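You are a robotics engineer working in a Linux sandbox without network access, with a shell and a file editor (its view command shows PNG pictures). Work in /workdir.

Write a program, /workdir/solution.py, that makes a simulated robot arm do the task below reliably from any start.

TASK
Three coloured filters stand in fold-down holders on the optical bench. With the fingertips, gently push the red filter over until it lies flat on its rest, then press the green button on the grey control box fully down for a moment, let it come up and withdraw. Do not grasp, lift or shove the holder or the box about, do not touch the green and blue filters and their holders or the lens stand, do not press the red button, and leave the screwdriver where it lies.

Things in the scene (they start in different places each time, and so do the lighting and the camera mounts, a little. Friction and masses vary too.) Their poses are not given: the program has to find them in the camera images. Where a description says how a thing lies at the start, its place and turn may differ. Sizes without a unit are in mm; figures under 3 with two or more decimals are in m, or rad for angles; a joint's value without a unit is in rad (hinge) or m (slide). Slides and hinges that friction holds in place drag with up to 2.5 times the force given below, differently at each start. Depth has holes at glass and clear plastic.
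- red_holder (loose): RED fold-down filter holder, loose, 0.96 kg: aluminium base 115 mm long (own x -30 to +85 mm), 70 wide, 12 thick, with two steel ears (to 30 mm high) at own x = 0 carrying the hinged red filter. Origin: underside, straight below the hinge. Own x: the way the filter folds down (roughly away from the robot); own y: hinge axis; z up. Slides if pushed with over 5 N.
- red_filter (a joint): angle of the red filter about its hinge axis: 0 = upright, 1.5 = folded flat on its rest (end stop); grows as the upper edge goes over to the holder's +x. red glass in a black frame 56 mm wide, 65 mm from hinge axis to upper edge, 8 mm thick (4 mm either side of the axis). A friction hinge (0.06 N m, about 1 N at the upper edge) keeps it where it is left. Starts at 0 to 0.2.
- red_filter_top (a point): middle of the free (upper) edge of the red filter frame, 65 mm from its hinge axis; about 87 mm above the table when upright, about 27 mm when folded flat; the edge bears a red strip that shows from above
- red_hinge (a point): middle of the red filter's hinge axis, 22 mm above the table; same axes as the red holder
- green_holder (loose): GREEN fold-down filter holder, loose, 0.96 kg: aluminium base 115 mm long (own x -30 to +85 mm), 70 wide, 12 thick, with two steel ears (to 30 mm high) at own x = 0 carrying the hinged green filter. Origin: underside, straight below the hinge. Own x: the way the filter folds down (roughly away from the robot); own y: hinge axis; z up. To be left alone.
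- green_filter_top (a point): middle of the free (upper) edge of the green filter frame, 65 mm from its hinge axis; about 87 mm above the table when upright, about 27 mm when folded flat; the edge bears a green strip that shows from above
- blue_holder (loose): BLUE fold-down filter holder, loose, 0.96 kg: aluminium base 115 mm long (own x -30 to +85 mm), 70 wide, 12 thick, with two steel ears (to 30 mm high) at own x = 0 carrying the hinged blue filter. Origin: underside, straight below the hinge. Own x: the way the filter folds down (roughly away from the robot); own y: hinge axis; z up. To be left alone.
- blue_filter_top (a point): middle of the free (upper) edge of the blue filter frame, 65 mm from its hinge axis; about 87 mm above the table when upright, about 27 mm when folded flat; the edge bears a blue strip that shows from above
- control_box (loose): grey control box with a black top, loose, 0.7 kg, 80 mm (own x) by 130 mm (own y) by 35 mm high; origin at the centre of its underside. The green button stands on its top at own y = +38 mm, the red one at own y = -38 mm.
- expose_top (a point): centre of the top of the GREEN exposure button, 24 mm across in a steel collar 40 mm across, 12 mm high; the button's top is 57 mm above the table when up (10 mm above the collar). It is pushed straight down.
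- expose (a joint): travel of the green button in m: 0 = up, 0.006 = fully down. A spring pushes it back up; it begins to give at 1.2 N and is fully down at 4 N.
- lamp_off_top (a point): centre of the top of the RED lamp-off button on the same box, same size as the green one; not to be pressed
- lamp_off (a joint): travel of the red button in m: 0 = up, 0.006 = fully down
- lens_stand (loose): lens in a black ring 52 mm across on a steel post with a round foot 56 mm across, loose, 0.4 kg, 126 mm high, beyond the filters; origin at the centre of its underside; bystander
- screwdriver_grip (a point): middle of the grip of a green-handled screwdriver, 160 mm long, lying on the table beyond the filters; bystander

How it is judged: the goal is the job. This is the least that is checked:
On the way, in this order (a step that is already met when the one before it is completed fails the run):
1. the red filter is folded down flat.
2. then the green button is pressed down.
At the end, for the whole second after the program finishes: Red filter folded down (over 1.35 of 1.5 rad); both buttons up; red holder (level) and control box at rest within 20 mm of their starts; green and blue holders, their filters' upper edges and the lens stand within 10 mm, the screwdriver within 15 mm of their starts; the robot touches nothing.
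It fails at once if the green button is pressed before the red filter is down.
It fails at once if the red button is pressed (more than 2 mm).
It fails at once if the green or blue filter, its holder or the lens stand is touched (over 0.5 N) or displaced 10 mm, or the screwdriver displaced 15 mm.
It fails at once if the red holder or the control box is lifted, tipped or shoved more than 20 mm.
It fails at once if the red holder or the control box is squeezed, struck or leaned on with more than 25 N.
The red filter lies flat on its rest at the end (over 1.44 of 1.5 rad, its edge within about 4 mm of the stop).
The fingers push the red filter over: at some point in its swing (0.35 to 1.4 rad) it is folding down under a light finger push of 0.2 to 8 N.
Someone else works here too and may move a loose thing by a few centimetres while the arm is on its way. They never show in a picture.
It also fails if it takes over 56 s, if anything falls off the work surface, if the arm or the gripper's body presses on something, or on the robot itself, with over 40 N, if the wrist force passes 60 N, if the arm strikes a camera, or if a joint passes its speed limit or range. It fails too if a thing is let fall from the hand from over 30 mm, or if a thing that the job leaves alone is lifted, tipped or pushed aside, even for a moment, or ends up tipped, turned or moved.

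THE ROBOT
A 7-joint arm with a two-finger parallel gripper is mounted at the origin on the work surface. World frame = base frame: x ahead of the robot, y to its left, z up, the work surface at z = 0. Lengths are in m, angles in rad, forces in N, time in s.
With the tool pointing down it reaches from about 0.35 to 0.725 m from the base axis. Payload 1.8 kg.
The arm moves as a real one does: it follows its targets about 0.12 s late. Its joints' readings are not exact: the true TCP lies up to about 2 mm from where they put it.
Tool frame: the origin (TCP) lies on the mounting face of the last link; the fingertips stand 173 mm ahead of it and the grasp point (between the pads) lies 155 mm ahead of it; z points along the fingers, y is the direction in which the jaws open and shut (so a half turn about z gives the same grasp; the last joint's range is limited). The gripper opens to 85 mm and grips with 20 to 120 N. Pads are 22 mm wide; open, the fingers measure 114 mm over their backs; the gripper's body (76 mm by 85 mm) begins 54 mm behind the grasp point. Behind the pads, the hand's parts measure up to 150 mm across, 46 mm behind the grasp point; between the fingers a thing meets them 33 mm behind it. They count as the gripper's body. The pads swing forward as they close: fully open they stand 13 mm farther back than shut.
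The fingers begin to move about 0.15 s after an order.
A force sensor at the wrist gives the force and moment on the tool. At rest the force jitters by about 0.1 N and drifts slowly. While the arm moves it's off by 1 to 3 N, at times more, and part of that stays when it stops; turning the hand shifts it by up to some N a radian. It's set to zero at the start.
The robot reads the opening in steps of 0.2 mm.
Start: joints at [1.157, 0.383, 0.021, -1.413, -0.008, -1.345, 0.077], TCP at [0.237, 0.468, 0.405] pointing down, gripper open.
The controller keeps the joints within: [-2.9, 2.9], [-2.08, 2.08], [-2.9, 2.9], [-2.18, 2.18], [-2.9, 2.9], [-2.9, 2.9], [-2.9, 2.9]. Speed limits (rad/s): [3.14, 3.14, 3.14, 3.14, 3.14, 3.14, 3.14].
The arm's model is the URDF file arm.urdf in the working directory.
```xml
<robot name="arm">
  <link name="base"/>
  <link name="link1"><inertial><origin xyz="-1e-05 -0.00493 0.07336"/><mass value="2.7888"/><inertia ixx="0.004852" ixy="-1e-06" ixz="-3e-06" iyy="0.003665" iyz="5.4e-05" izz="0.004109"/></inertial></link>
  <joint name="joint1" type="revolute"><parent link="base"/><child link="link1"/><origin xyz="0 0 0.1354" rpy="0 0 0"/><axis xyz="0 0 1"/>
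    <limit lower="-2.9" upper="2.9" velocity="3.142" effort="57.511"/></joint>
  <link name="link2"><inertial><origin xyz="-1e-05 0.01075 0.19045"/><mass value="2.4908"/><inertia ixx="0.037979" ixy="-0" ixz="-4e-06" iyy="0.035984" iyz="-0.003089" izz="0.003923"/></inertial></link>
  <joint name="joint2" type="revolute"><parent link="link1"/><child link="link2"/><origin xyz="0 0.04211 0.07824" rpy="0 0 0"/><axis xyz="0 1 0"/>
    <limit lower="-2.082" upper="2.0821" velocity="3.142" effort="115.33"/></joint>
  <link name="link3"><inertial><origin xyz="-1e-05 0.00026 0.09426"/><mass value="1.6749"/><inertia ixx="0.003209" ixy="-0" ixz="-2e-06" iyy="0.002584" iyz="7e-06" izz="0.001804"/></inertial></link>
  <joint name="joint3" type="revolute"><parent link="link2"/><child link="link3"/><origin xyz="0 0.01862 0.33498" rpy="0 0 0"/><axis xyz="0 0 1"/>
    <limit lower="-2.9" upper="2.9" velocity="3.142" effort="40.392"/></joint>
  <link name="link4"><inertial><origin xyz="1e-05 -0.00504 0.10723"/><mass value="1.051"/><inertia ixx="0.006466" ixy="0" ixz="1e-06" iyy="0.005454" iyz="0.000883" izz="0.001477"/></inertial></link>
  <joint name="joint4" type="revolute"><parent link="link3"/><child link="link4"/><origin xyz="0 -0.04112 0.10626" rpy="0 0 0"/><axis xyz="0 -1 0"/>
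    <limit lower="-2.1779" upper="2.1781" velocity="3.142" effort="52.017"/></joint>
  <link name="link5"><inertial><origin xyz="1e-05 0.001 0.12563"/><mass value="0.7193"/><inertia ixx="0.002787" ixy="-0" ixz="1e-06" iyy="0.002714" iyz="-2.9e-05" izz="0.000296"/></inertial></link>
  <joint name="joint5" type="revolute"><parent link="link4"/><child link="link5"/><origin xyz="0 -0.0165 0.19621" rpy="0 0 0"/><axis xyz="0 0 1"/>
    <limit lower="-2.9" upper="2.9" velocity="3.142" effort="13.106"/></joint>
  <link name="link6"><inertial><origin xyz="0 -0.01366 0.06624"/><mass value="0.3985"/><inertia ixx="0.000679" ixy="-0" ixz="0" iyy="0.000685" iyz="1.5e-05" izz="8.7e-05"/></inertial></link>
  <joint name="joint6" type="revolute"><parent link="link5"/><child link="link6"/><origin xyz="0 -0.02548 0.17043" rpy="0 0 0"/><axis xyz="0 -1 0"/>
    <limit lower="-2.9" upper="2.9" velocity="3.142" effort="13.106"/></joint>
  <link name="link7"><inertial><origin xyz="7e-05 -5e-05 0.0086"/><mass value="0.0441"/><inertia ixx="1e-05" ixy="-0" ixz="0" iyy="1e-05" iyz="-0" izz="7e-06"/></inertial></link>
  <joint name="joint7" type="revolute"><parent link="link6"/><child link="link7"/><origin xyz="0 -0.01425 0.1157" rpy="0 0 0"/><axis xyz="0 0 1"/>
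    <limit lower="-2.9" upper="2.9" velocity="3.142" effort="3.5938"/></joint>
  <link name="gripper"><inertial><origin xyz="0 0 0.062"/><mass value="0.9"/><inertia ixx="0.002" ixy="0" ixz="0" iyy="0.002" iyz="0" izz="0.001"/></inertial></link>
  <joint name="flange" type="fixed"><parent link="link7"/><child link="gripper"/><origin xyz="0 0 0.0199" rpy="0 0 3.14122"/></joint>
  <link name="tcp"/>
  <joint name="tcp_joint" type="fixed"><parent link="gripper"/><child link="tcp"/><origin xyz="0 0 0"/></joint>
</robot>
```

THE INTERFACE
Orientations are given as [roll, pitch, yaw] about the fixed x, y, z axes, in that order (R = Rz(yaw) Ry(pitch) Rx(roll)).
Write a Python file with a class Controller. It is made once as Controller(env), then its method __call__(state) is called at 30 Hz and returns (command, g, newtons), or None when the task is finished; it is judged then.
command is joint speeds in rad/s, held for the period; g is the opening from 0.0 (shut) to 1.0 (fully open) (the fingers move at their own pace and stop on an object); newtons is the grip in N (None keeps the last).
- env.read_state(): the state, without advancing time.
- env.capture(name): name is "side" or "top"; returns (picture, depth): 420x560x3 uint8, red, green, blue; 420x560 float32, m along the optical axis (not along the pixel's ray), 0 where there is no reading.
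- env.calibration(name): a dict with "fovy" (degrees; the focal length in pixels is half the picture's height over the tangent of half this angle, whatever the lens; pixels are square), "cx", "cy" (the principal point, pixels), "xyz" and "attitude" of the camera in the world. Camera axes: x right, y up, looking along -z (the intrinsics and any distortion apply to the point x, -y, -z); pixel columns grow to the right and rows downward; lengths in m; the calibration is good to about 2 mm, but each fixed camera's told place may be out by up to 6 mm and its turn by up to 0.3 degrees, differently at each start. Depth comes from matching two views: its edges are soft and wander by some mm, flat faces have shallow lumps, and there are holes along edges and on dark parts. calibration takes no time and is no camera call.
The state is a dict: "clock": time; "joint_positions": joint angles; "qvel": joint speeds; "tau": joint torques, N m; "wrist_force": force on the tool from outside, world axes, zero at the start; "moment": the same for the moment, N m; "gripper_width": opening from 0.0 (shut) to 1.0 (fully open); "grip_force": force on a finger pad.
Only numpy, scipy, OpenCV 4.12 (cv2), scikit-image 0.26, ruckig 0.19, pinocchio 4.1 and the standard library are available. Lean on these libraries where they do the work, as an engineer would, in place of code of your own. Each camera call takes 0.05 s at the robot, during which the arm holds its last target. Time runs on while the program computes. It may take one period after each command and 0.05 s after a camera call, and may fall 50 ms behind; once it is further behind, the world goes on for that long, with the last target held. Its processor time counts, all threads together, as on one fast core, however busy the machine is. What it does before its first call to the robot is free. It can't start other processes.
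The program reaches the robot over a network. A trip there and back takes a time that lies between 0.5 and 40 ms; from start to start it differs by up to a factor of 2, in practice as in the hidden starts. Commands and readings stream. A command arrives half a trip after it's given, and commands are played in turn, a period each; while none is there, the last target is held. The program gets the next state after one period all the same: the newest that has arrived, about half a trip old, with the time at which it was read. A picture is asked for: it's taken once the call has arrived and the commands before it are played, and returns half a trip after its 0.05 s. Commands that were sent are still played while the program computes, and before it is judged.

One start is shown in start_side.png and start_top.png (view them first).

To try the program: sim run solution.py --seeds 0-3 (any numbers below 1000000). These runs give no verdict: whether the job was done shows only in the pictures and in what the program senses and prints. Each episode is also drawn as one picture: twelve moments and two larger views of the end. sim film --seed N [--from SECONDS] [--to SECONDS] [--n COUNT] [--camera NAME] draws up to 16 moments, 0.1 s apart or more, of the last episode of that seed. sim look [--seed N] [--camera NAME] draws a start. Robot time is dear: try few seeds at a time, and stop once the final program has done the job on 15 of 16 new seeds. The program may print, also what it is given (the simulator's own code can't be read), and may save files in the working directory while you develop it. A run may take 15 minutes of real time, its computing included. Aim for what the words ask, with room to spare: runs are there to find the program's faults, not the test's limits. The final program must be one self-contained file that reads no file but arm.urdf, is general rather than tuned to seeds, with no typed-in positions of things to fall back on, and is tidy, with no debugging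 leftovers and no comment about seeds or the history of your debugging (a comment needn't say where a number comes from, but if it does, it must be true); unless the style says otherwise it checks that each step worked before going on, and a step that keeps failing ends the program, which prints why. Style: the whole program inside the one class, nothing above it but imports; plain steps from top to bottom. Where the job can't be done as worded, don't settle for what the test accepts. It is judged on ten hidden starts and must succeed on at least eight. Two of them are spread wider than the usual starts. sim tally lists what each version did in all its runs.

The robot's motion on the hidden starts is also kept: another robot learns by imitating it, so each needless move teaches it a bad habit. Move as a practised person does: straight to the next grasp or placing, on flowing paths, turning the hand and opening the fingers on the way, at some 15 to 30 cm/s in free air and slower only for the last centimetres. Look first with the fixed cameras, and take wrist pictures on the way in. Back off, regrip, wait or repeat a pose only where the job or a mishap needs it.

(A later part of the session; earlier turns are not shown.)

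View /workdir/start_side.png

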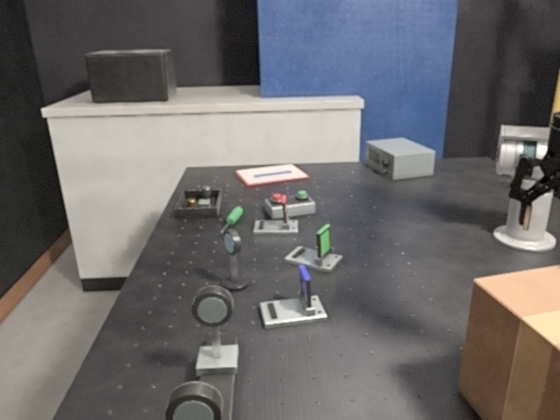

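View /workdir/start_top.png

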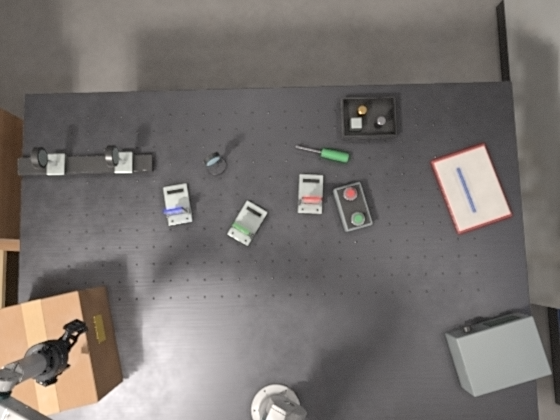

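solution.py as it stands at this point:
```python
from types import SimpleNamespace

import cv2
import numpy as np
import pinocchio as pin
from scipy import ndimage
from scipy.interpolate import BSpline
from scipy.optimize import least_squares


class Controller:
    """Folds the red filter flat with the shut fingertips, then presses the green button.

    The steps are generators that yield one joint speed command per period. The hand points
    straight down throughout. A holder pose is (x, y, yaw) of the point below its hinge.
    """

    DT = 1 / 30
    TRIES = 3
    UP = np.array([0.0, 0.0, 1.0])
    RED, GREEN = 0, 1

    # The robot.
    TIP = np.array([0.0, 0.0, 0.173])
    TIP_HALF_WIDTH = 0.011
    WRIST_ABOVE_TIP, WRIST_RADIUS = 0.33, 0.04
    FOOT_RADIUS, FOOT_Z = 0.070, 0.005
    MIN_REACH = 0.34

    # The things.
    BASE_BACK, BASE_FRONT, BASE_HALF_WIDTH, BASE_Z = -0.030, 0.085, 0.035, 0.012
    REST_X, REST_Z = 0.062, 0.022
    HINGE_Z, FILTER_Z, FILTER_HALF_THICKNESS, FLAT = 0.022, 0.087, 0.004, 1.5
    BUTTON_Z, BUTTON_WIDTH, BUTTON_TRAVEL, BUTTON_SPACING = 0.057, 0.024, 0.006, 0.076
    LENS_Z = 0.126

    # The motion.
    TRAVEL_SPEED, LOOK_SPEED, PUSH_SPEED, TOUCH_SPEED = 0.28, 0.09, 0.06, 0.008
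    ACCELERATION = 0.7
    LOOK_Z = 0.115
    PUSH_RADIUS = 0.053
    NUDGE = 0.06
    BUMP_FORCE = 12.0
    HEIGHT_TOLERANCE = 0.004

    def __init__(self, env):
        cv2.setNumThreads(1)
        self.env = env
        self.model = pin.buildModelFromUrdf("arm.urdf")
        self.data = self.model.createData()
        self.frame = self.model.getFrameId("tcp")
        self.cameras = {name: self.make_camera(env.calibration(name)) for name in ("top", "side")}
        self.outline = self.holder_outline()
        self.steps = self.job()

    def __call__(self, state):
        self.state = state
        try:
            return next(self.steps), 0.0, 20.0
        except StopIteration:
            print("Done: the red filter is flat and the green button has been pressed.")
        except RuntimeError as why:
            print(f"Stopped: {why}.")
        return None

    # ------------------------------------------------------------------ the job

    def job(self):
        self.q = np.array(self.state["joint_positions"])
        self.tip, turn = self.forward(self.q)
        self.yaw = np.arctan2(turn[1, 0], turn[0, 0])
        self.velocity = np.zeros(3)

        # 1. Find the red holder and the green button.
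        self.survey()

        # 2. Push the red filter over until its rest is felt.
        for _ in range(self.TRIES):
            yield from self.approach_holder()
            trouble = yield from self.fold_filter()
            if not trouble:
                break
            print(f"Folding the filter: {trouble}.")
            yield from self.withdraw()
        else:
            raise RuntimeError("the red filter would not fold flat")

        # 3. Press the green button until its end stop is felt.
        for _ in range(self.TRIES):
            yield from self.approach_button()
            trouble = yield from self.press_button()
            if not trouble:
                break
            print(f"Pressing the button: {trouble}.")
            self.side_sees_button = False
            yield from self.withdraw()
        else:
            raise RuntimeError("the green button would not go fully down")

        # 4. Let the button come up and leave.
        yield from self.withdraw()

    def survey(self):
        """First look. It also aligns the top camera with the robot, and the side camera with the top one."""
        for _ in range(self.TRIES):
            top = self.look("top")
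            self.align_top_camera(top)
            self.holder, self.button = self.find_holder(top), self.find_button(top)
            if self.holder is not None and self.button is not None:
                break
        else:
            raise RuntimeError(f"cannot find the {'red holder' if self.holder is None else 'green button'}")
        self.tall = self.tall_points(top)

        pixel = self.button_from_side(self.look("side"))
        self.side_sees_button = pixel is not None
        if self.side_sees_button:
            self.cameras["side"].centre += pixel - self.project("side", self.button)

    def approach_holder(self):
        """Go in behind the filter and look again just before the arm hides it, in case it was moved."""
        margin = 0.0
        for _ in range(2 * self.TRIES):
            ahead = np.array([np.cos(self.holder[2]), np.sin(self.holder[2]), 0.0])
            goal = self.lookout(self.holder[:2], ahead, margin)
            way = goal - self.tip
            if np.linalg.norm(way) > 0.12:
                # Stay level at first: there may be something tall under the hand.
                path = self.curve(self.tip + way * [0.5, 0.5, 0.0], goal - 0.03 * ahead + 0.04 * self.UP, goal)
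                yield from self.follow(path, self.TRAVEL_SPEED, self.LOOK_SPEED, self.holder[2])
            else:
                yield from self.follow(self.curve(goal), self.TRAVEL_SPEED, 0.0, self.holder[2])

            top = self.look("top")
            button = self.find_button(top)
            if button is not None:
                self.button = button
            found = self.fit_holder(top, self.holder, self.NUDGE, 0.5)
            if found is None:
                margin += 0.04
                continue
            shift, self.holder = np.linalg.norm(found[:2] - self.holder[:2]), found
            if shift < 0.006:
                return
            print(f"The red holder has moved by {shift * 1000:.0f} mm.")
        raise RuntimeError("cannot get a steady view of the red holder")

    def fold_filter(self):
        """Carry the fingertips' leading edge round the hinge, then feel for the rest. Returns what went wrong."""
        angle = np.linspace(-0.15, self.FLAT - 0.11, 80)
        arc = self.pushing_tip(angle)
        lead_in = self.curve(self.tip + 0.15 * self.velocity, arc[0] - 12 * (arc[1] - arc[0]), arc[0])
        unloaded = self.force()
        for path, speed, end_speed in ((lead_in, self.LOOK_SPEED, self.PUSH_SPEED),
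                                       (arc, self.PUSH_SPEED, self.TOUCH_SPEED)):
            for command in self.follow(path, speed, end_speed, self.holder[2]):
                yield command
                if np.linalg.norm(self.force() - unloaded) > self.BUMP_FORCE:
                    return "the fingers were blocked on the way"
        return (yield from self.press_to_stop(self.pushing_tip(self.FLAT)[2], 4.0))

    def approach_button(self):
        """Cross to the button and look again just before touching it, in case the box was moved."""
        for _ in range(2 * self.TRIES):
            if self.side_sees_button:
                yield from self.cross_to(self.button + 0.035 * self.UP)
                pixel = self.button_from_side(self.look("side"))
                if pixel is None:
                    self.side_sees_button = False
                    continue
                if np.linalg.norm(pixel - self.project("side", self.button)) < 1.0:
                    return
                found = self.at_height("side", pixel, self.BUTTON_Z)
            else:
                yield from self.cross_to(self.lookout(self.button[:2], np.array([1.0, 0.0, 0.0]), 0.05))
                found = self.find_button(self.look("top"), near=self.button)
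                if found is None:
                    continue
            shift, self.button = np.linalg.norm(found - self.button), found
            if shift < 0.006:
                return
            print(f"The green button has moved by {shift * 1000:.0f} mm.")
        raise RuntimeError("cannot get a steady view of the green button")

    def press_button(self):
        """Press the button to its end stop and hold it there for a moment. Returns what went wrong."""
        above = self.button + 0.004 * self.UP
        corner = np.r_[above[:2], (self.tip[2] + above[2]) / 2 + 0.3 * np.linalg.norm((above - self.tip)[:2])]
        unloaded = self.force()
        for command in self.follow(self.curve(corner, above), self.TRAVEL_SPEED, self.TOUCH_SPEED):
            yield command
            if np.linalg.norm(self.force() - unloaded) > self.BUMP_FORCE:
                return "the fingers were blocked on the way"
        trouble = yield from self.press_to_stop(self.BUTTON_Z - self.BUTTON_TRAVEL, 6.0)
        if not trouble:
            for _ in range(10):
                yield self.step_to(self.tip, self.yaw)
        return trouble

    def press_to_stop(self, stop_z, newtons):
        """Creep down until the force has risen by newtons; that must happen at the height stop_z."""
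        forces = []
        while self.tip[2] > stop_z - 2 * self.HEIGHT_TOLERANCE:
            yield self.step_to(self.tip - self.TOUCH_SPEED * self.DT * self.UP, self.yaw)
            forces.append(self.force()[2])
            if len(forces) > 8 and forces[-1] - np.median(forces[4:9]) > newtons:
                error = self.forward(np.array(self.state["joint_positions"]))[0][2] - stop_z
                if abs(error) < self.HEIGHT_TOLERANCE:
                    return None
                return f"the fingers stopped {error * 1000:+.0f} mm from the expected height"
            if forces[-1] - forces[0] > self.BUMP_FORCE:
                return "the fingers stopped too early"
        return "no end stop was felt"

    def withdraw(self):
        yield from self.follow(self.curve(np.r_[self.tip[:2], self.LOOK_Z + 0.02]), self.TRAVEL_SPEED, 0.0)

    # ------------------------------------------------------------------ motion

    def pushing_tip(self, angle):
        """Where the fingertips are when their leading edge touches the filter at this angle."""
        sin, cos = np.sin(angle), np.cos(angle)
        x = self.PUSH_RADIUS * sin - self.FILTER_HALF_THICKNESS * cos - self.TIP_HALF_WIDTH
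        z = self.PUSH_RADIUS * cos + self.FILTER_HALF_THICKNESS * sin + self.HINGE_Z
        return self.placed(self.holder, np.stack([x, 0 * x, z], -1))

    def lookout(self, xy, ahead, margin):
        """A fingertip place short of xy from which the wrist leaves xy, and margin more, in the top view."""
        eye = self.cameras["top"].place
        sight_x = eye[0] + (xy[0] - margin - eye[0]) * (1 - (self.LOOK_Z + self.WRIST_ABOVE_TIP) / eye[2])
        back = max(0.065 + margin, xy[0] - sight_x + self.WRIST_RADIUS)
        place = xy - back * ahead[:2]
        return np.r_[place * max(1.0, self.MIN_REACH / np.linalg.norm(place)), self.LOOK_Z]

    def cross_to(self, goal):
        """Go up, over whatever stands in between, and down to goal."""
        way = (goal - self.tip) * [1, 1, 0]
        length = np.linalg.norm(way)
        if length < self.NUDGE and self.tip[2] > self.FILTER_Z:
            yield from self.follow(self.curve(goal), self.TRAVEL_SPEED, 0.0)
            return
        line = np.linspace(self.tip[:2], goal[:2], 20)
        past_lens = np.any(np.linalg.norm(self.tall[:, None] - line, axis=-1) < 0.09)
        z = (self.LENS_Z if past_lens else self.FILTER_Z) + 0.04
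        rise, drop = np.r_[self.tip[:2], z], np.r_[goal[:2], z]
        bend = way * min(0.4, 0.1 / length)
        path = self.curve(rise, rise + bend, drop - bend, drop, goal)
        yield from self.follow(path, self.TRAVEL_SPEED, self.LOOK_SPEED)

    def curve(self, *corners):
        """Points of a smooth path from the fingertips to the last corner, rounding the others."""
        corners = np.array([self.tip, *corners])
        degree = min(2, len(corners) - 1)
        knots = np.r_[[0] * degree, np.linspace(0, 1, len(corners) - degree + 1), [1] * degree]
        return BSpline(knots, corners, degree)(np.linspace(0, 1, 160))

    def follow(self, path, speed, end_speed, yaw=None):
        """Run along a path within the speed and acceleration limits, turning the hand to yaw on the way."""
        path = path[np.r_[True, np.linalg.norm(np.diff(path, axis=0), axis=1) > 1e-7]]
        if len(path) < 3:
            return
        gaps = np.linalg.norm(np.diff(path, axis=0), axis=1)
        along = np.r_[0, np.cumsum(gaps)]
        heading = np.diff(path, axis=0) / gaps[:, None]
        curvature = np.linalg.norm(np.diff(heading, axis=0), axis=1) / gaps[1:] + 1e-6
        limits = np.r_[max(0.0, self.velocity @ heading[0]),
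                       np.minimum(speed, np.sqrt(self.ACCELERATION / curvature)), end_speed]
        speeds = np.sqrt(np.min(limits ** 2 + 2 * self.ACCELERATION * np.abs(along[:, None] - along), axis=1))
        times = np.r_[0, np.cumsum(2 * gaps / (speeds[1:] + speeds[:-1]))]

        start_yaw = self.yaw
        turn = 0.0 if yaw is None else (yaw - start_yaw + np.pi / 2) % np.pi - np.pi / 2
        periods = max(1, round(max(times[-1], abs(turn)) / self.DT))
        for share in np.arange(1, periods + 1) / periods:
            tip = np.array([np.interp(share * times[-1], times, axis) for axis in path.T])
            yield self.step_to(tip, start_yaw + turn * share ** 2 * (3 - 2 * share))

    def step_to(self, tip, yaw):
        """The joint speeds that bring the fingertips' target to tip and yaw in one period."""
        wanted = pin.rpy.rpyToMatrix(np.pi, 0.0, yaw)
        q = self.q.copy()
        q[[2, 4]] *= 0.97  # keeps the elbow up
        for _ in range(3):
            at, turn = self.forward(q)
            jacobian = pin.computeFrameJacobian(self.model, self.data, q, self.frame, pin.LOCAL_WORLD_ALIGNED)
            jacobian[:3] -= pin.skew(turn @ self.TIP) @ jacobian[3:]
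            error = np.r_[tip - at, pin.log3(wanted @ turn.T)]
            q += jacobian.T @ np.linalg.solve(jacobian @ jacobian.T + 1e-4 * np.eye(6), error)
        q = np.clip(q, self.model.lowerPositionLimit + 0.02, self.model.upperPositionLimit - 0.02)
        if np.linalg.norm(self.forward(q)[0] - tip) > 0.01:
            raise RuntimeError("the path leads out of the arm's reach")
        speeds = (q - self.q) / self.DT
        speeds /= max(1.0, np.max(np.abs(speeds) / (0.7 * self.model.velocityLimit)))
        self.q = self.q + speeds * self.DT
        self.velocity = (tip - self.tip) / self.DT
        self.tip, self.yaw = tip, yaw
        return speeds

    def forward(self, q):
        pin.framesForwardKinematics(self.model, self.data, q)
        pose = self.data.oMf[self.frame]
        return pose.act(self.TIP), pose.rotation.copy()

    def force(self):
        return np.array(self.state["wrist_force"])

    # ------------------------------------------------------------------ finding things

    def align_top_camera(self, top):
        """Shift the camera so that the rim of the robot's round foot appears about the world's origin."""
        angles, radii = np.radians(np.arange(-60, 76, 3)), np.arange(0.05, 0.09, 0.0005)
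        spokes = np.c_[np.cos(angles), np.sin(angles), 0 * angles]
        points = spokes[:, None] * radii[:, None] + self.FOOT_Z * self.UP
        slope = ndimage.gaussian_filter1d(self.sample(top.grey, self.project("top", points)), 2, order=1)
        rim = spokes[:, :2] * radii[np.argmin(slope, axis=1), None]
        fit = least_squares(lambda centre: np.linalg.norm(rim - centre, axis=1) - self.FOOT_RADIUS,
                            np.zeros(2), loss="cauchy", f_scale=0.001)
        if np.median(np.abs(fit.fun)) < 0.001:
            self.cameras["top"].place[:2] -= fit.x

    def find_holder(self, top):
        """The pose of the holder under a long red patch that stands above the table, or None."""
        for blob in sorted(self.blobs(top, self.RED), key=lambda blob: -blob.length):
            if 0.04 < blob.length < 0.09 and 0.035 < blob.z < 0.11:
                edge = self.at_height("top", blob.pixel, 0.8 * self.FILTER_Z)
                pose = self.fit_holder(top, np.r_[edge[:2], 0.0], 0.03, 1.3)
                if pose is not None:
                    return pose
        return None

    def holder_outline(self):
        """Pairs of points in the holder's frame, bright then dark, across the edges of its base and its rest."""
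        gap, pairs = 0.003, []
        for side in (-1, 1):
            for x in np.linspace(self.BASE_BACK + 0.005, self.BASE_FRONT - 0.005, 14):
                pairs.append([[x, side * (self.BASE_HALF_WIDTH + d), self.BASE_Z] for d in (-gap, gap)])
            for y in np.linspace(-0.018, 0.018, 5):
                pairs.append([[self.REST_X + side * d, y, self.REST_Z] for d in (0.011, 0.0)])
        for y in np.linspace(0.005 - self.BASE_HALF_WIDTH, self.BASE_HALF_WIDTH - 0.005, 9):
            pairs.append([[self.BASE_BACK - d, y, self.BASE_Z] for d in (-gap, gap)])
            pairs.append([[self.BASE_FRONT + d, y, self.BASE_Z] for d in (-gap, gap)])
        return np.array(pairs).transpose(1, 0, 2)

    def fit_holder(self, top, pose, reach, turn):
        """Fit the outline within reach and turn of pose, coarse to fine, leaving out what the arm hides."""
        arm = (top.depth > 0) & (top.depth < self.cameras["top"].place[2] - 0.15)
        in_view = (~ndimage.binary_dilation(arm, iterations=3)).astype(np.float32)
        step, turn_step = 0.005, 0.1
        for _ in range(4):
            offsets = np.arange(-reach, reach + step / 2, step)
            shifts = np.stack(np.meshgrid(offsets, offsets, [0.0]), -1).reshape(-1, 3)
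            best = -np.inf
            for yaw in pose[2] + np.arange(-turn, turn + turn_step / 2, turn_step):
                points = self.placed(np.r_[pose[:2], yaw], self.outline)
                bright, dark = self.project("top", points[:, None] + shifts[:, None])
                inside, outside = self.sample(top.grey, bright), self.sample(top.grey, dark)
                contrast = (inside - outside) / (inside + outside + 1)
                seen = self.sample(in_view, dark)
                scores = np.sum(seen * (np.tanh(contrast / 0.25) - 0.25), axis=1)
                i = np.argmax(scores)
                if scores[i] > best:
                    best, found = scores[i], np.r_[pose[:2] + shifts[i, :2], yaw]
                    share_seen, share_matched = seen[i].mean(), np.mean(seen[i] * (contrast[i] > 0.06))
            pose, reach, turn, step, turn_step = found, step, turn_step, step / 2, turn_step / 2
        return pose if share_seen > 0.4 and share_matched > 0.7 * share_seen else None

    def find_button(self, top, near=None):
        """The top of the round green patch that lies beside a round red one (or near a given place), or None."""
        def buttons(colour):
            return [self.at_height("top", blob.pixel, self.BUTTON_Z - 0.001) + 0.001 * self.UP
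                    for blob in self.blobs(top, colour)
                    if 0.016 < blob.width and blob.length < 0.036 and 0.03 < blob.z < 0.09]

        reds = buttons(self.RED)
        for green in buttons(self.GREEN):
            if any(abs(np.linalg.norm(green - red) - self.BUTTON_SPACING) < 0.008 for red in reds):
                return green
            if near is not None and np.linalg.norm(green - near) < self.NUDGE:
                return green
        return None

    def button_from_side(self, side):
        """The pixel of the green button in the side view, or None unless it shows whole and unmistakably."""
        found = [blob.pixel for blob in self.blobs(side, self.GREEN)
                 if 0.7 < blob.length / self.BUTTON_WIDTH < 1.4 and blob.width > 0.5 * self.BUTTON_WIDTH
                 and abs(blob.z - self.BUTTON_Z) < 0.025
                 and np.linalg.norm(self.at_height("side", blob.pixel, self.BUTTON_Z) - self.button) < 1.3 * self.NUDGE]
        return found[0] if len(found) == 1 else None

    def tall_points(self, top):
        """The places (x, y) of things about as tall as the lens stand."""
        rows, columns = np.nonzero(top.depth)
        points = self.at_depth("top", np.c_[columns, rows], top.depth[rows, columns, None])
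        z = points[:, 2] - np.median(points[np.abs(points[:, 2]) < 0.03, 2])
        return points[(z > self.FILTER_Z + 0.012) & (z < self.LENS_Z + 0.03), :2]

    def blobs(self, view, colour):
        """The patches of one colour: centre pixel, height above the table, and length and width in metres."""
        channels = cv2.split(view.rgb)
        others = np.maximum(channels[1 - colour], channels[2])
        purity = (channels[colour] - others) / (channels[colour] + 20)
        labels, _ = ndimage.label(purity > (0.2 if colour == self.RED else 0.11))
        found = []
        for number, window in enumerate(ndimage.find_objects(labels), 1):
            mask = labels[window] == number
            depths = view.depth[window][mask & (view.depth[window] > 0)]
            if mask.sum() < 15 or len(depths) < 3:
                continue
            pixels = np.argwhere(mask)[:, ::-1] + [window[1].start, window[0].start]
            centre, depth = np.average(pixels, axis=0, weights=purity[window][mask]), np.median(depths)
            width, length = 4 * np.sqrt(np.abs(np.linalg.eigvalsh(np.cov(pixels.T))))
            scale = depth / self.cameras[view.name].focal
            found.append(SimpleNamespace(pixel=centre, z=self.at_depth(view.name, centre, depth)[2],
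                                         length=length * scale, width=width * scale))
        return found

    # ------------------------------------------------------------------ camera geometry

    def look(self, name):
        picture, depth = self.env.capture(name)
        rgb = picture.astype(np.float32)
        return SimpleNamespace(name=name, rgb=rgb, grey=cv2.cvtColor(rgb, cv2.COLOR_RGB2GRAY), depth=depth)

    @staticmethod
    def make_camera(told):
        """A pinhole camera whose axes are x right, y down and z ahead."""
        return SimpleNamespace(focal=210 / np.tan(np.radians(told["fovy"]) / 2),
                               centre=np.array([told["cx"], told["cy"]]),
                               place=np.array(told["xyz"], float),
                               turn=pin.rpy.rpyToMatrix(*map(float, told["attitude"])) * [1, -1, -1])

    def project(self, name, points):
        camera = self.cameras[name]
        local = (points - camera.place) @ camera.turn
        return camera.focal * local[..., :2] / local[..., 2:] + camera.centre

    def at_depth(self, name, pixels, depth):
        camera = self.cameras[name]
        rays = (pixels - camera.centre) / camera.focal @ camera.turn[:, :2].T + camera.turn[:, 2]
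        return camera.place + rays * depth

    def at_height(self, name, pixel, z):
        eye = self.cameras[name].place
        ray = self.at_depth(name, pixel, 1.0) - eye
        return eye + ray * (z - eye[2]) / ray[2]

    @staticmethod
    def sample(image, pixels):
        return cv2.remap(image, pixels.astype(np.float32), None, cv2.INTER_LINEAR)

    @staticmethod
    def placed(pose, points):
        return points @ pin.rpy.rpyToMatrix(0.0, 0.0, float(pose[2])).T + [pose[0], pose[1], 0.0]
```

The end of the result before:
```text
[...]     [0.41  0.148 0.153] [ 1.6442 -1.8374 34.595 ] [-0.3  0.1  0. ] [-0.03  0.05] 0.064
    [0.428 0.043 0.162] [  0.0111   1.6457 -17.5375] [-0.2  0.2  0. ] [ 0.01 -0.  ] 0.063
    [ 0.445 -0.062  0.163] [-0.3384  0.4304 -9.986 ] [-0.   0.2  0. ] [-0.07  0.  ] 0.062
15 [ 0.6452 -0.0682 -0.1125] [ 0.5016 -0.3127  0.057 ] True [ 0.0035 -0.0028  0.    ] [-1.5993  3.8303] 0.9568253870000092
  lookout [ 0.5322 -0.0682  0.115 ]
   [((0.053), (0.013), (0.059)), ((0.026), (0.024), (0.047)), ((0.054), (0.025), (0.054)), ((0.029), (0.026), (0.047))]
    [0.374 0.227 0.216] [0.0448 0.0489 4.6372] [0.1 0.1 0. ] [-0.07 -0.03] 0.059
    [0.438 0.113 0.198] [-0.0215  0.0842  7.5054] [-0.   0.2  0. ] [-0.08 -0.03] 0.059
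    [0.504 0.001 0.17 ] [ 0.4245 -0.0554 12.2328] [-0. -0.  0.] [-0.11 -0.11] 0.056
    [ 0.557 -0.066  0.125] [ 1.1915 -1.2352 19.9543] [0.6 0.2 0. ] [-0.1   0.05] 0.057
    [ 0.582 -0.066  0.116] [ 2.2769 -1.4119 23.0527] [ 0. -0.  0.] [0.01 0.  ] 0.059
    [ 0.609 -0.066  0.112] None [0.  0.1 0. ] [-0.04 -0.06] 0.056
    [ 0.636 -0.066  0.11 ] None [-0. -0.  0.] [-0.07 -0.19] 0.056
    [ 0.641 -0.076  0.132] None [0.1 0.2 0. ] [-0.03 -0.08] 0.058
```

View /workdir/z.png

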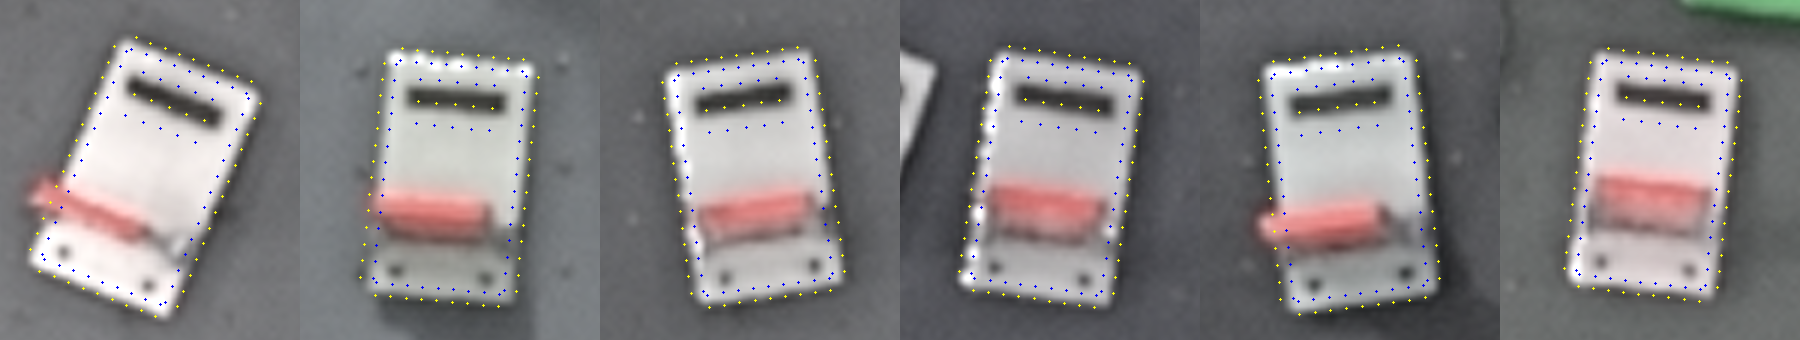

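```bash
cd /workdir; sed -i 's/REST_X, REST_Z = 0.062/REST_X, REST_Z = 0.065/' solution.py; mkdir -p logs
cat > tail.py <<'E'


Base = Controller
import pickle, time
class Controller(Base):
    FAKE = None
    def __init__(s, env):
        super().__init__(env); s.log=[]; s.pics=[]; s.phase=''
    def look(s, name):
        v=super().look(name); s.pics.append((name,s.state['clock'],v.rgb.astype('u1'),v.depth)); return v
    def survey(s):
        super().survey(); s.h0=s.holder.copy(); s.b0=s.button.copy()
        print('holder',s.holder.round(3),'button',s.button.round(3),'side',s.side_sees_button,'camshift',(s.cameras['top'].place-s.env.calibration('top')['xyz']).round(4))
        if s.FAKE: s.FAKE()
    def press_to_stop(s,z,n):
        s.phase='creep'; t=s.state['clock']; r=yield from super().press_to_stop(z,n); s.phase=''
        print(' creep',round(t,2),round(s.state['clock'],2),'dz',round((s.forward(np.array(s.state['joint_positions']))[0][2]-z)*1e3,1),r); return r
    def __call__(s, st):
        t=time.process_time(); r=super().__call__(st); t=time.process_time()-t
        s.log.append(np.r_[st['clock'],s.tip,s.forward(np.array(st['joint_positions']))[0],st['wrist_force'],st['moment'],s.phase=='creep',t,st['joint_positions'],s.q])
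        if r is None:
            top=s.look('top'); s.look('side'); f=s.fit_holder(top,s.holder,.06,.5)
            print(' end holder shift',None if f is None else ((f-s.h0)*1e3).round(1),'button shift',((s.button-s.b0)*1e3).round(1),'cpu',np.sort(np.array(s.log)[:,14])[-3:].round(3))
            name=f"{s.h0[0]:.3f}_{s.h0[1]:.3f}"; print(' log',name)
            pickle.dump((np.array(s.log),s.pics,{n:s.env.calibration(n) for n in('top','side')},s.holder,s.button,s.cameras),open(f"logs/{name}.pkl",'wb'))
        return r
E
cat > plot.py <<'E'
import pickle,sys,numpy as np,cv2
rows=[]
for f in sys.argv[1:]:
    L=pickle.load(open(f,'rb'))[0]; im=np.full((400,1600,3),255,'u1'); t=L[:,0]; X=t/t[-1]*1590
    for v in range(-6,16,2): cv2.line(im,(0,280-v*18),(1600,280-v*18),(225,)*3); cv2.putText(im,str(v),(0,280-v*18),0,.4,(0,0,0))
    for s in range(int(t[-1])+1): cv2.putText(im,str(s),(int(s/t[-1]*1590),395),0,.4,(0,0,0))
    sp=np.r_[0,np.linalg.norm(np.diff(L[:,4:7],axis=0),axis=1)/np.maximum(np.diff(t),1e-3)]
    for y,c in((L[:,7],(0,0,255)),(L[:,8],(0,160,0)),(L[:,9],(255,0,0)),(sp*50,(0,0,0)),(L[:,13]-5.5,(200,0,200)),((L[:,6]-L[:,3])*1000,(0,170,255))):
        cv2.polylines(im,[np.c_[X,280-y*18].astype('i4')],False,c,1,cv2.LINE_AA)
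    rows.append(im)
cv2.imwrite('z.png',np.vstack(rows))
E
cat solution.py tail.py > dev.py; sim run dev.py --seeds 0-1; python plot.py logs/*
```

View /workdir/z.png

```text
seed 0: ran (11.76 s, 0.48 s of it while the program computed)
  peaks (forces smoothed over 0.04 s; joint_speed as a share of its limit): {'wrist_N': 10.49, 'joint_speed': 0.28}
  printed:
    holder [ 0.513  0.247 -0.375] button [ 0.573 -0.124  0.057] side True camshift [-0.0041 -0.0041  0.    ]
     creep 4.24 5.34 dz 0.8 None
     creep 7.8 9.3 dz 1.6 None
    Done: the red filter is flat and the green button has been pressed.
     end holder shift [ 10.   -1.9 -12.5] button shift [-0.1  0.1  0. ] cpu [0.01  0.215 0.733]
     log 0.513_0.247
seed 1: ran (12.02 s, 0.54 s of it while the program computed)
  peaks (forces smoothed over 0.04 s; joint_speed as a share of its limit): {'wrist_N': 9.4, 'joint_speed': 0.18}
  printed:
    holder [ 0.487  0.109 -0.112] button [ 0.58  -0.214  0.057] side True camshift [ 0.0035 -0.0094  0.    ]
     creep 4.6 5.63 dz 1.2 None
     creep 8.0 9.5 dz 1.7 None
    Done: the red filter is flat and the green button has been pressed.
     end holder shift [ 0.6 -0.  -0. ] button shift [-0.1  0.   0. ] cpu [0.018 0.227 0.854]
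     log 0.487_0.109
seed 0 drawn, picture: /workdir/pics/film_14_0.png
seed 1 drawn, picture: /workdir/pics/film_14_1.png
2 run
```

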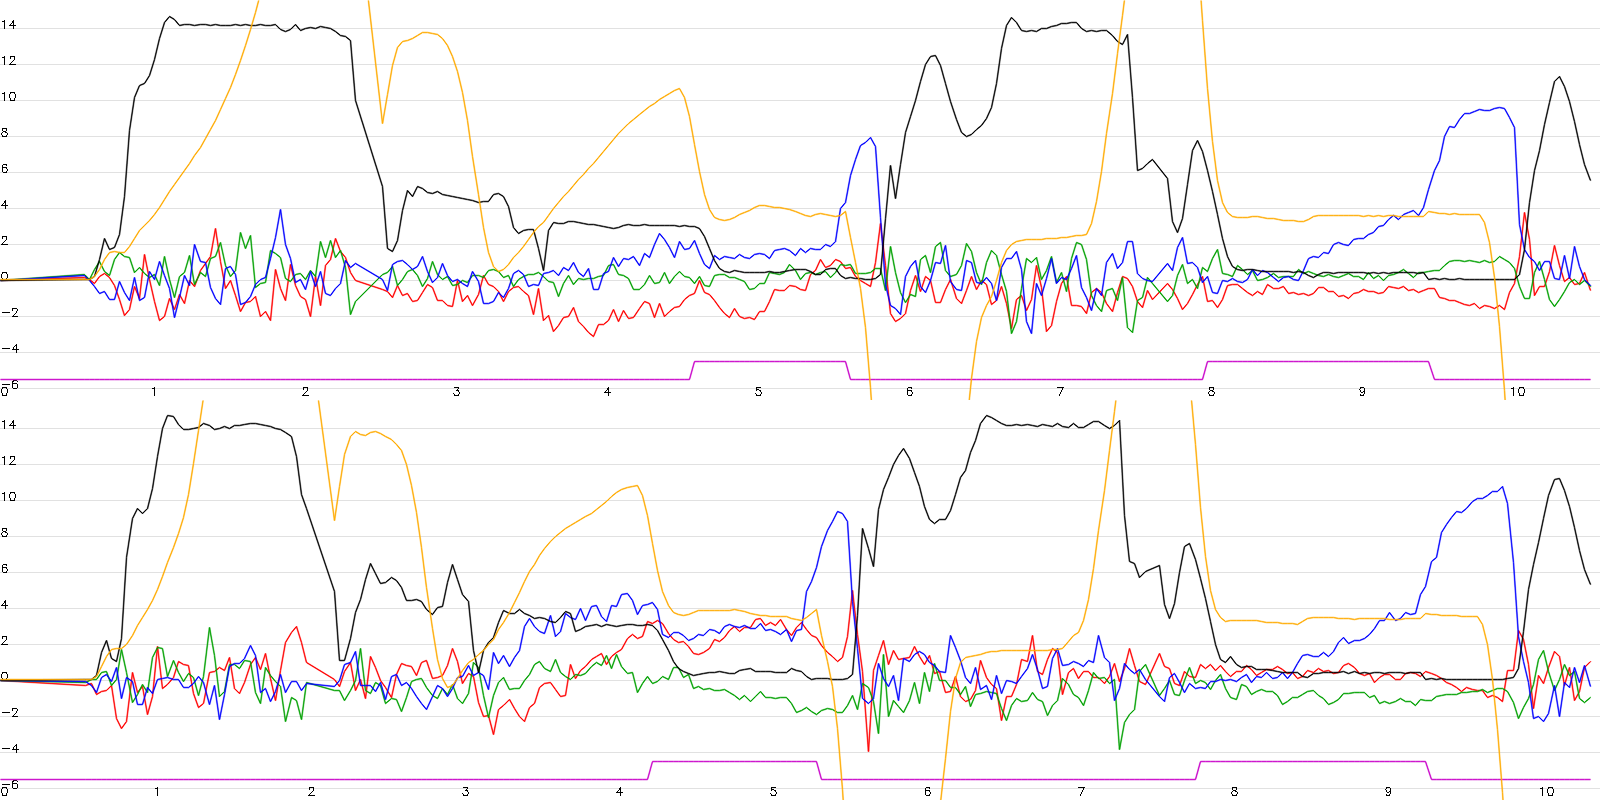

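```bash
cd /workdir; sim film --seed 0 --from 2.2 --to 5.4 --n 12 --camera side; cat > pv.py <<'E'
import pickle,sys,numpy as np,cv2
from solution import Controller as C
rows=[]
for f in sys.argv[1:]:
    L,pics,cal,h,b,cams=pickle.load(open(f,'rb')); c=C.__new__(C); c.cameras=cams; r=[]
    for n,t,im,d in pics[:6]:
        u,v=c.project(n,c.placed(h,np.array([.03,0,.03]))).astype(int)
        r.append(cv2.resize(im[v-35:v+35,u-35:u+35,::-1],(300,300),interpolation=cv2.INTER_CUBIC))
    rows.append(np.hstack(r))
cv2.imwrite('z.png',np.vstack(rows))
E
python pv.py logs/*; python -c "
import pickle,numpy as np
np.set_printoptions(precision=3,suppress=True,linewidth=200)
L=pickle.load(open('logs/0.513_0.247.pkl','rb'))[0]; print(L[42:115:2,:13]); print(L[::30,15:22]-L[::30,22:])"
```

View /workdir/z.png

```text
picture: /workdir/pics/part_0_0.png
[[ 1.925  0.448  0.273  0.118  0.435  0.278  0.143  2.946 -1.124 -0.064 -0.104 -0.077 -0.014]
 [ 1.992  0.452  0.271  0.113  0.443  0.274  0.133  0.982 -0.144 -0.171 -0.019 -0.01  -0.   ]
 [ 2.208  0.455  0.27   0.108  0.453  0.27   0.118 -0.386 -0.577 -0.017  0.     0.003 -0.001]
 [ 2.275  0.459  0.268  0.103  0.453  0.271  0.116  0.948 -0.581  1.    -0.045 -0.002 -0.004]
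 [ 2.342  0.462  0.267  0.098  0.454  0.273  0.111  0.017  1.754 -0.308  0.124  0.065 -0.012]
 [ 2.408  0.465  0.266  0.093  0.459  0.269  0.107  1.327 -0.731 -0.305 -0.028 -0.02  -0.002]
 [ 2.475  0.469  0.265  0.088  0.463  0.266  0.102 -0.02  -0.305 -0.123 -0.017 -0.012  0.002]
 [ 2.542  0.472  0.263  0.083  0.468  0.263  0.096 -0.955 -1.036  0.193 -0.023 -0.019 -0.008]
 [ 2.608  0.476  0.262  0.079  0.472  0.26   0.092  0.902 -1.765 -0.285 -0.079 -0.058 -0.01 ]
 [ 2.675  0.481  0.26   0.075  0.474  0.26   0.086  0.73  -0.104 -0.451  0.007 -0.002 -0.018]
 [ 2.742  0.486  0.258  0.074  0.477  0.258  0.081  0.987  0.104 -1.303 -0.034 -0.008 -0.007]
 [ 2.808  0.491  0.256  0.074  0.479  0.258  0.077  0.102 -0.88  -0.902 -0.027  0.035  0.007]
 [ 2.875  0.495  0.254  0.075  0.484  0.257  0.075  0.233 -0.496 -0.498  0.043  0.02  -0.006]
 [ 2.942  0.499  0.253  0.075  0.491  0.255  0.075  1.741 -0.227 -0.464 -0.046 -0.045 -0.01 ]
 [ 3.008  0.503  0.251  0.075  0.498  0.252  0.076 -0.19  -1.289  0.217  0.021 -0.034 -0.012]
 [ 3.075  0.506  0.25   0.075  0.501  0.25   0.076  0.208  0.972  0.246  0.153  0.082  0.013]
 [ 3.142  0.51   0.248  0.075  0.502  0.249  0.076 -2.043 -0.835  0.266 -0.004  0.469 -0.018]
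 [ 3.208  0.514  0.247  0.074  0.505  0.25   0.076 -3.007 -0.868  1.509 -0.087  0.51  -0.02 ]
 [ 3.275  0.517  0.246  0.073  0.509  0.249  0.076 -1.396  0.162  1.353  0.134  0.396 -0.023]
 [ 3.342  0.521  0.244  0.071  0.514  0.247  0.076 -1.604 -0.464  1.264  0.146  0.379 -0.016]
 [ 3.408  0.524  0.243  0.07   0.518  0.245  0.075 -2.312 -0.031  2.978  0.16   0.336  0.001]
 [ 3.475  0.527  0.242  0.068  0.522  0.243  0.074 -1.3    0.875  2.984  0.178  0.275  0.01 ]
 [ 3.542  0.53   0.24   0.066  0.526  0.242  0.073 -0.179  0.646  2.564  0.242  0.143  0.011]
 [ 3.608  0.533  0.239  0.063  0.53   0.24   0.071 -0.515  1.154  2.441  0.238  0.097  0.003]
 [ 3.675  0.536  0.238  0.061  0.534  0.238  0.069 -0.847  0.181  3.67   0.188  0.078  0.022]
 [ 3.742  0.539  0.237  0.058  0.537  0.237  0.067  0.063  0.303  3.382  0.229 -0.003  0.017]
 [ 3.808  0.541  0.236  0.055  0.54   0.236  0.064  0.736  0.338  3.295  0.216 -0.05   0.002]
 [ 3.875  0.543  0.235  0.052  0.542  0.234  0.061  1.323  0.964  4.13   0.229 -0.103 -0.004]
 [ 3.942  0.545  0.234  0.048  0.545  0.233  0.058  0.842  1.343  3.267  0.248 -0.189  0.005]
 [ 4.008  0.547  0.234  0.045  0.547  0.232  0.055  1.528  1.442  4.098  0.232 -0.27   0.006]
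 [ 4.075  0.549  0.233  0.041  0.549  0.231  0.052  2.285  0.339  4.794  0.222 -0.33   0.011]
 [ 4.142  0.55   0.233  0.037  0.551  0.23   0.048  2.302 -0.668  3.624  0.205 -0.389  0.02 ]
 [ 4.208  0.55   0.233  0.035  0.552  0.229  0.045  3.263  0.218  4.213  0.179 -0.442 -0.   ]
 [ 4.275  0.55   0.233  0.035  0.554  0.229  0.041  3.283 -0.057  3.913  0.149 -0.488  0.009]
 [ 4.342  0.55   0.233  0.034  0.554  0.228  0.039  2.6    0.009  2.349  0.157 -0.494  0.016]
 [ 4.408  0.55   0.233  0.034  0.555  0.228  0.037  2.067  0.683  2.649  0.172 -0.383  0.008]
 [ 4.475  0.55   0.233  0.033  0.555  0.228  0.037  1.882  0.329  2.215  0.119 -0.278 -0.   ]]
[[-0.005  0.002  0.003  0.004  0.007 -0.004 -0.006]
 [ 0.057 -0.036  0.032  0.03  -0.029 -0.052 -0.109]
 [ 0.028 -0.02  -0.025 -0.006  0.003 -0.015  0.013]
 [ 0.018 -0.015 -0.015 -0.006 -0.003 -0.002  0.003]
 [ 0.001 -0.001 -0.009  0.008 -0.006 -0.004  0.002]
 [ 0.012  0.046 -0.005 -0.03   0.01   0.054  0.012]
 [ 0.078  0.002  0.001  0.008 -0.006 -0.004  0.079]
 [ 0.006 -0.017 -0.007  0.021 -0.002 -0.032  0.002]
 [ 0.001 -0.002 -0.007  0.006 -0.006 -0.005  0.003]
 [ 0.002  0.006 -0.007  0.001 -0.008  0.007  0.003]]
```

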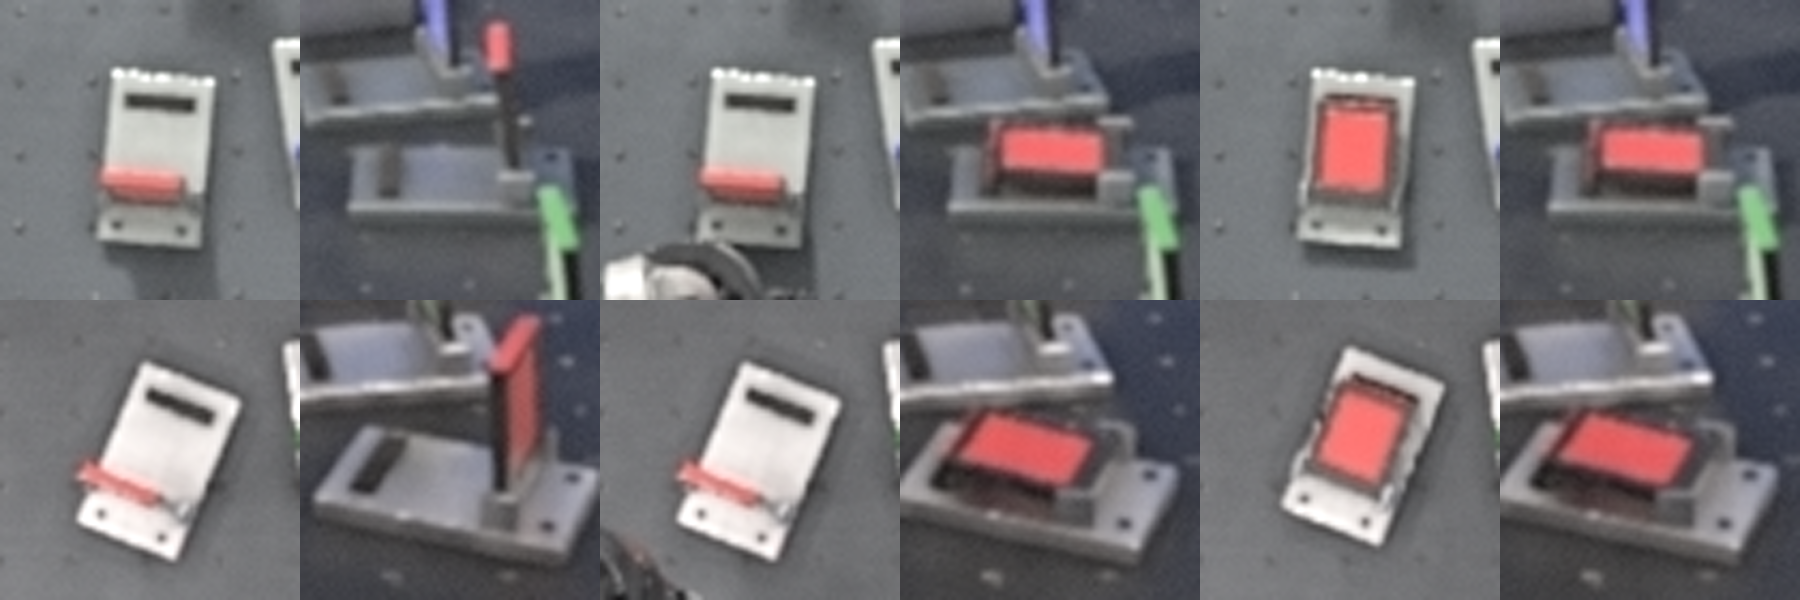

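View /workdir/pics/part_0_0.png

```bash
cd /workdir; python -c "
import cv2;print(cv2.imread('pics/part_0_0.png').shape)"
```

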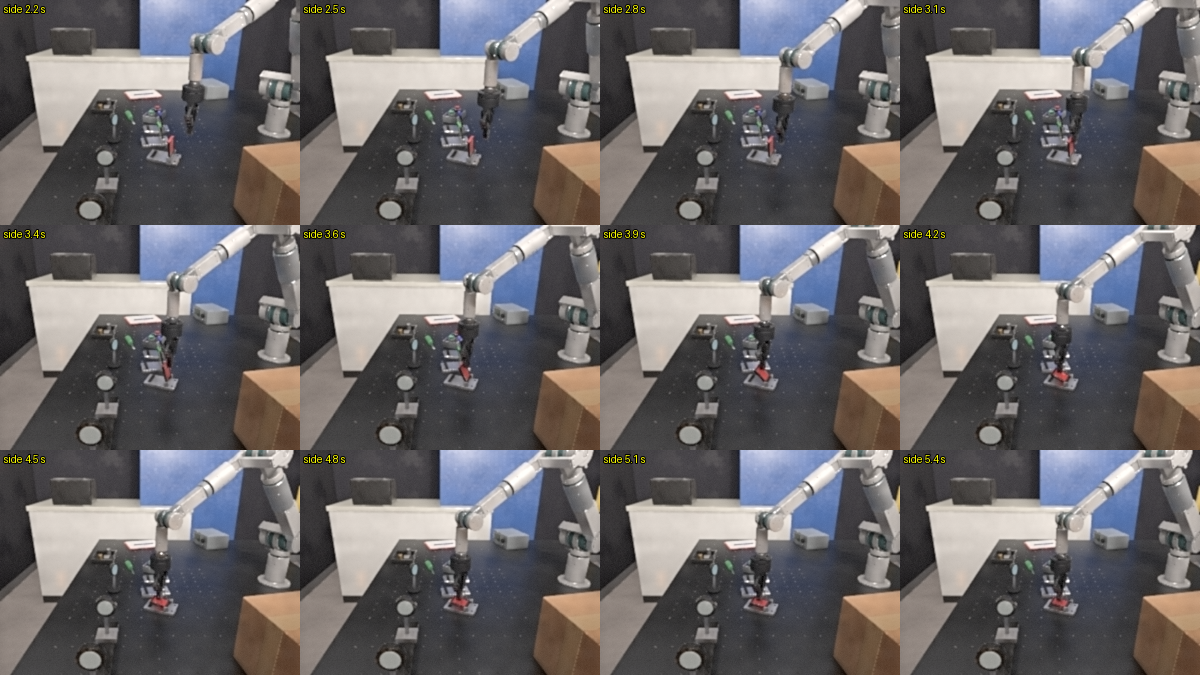

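```text
(675, 1200, 3)
```

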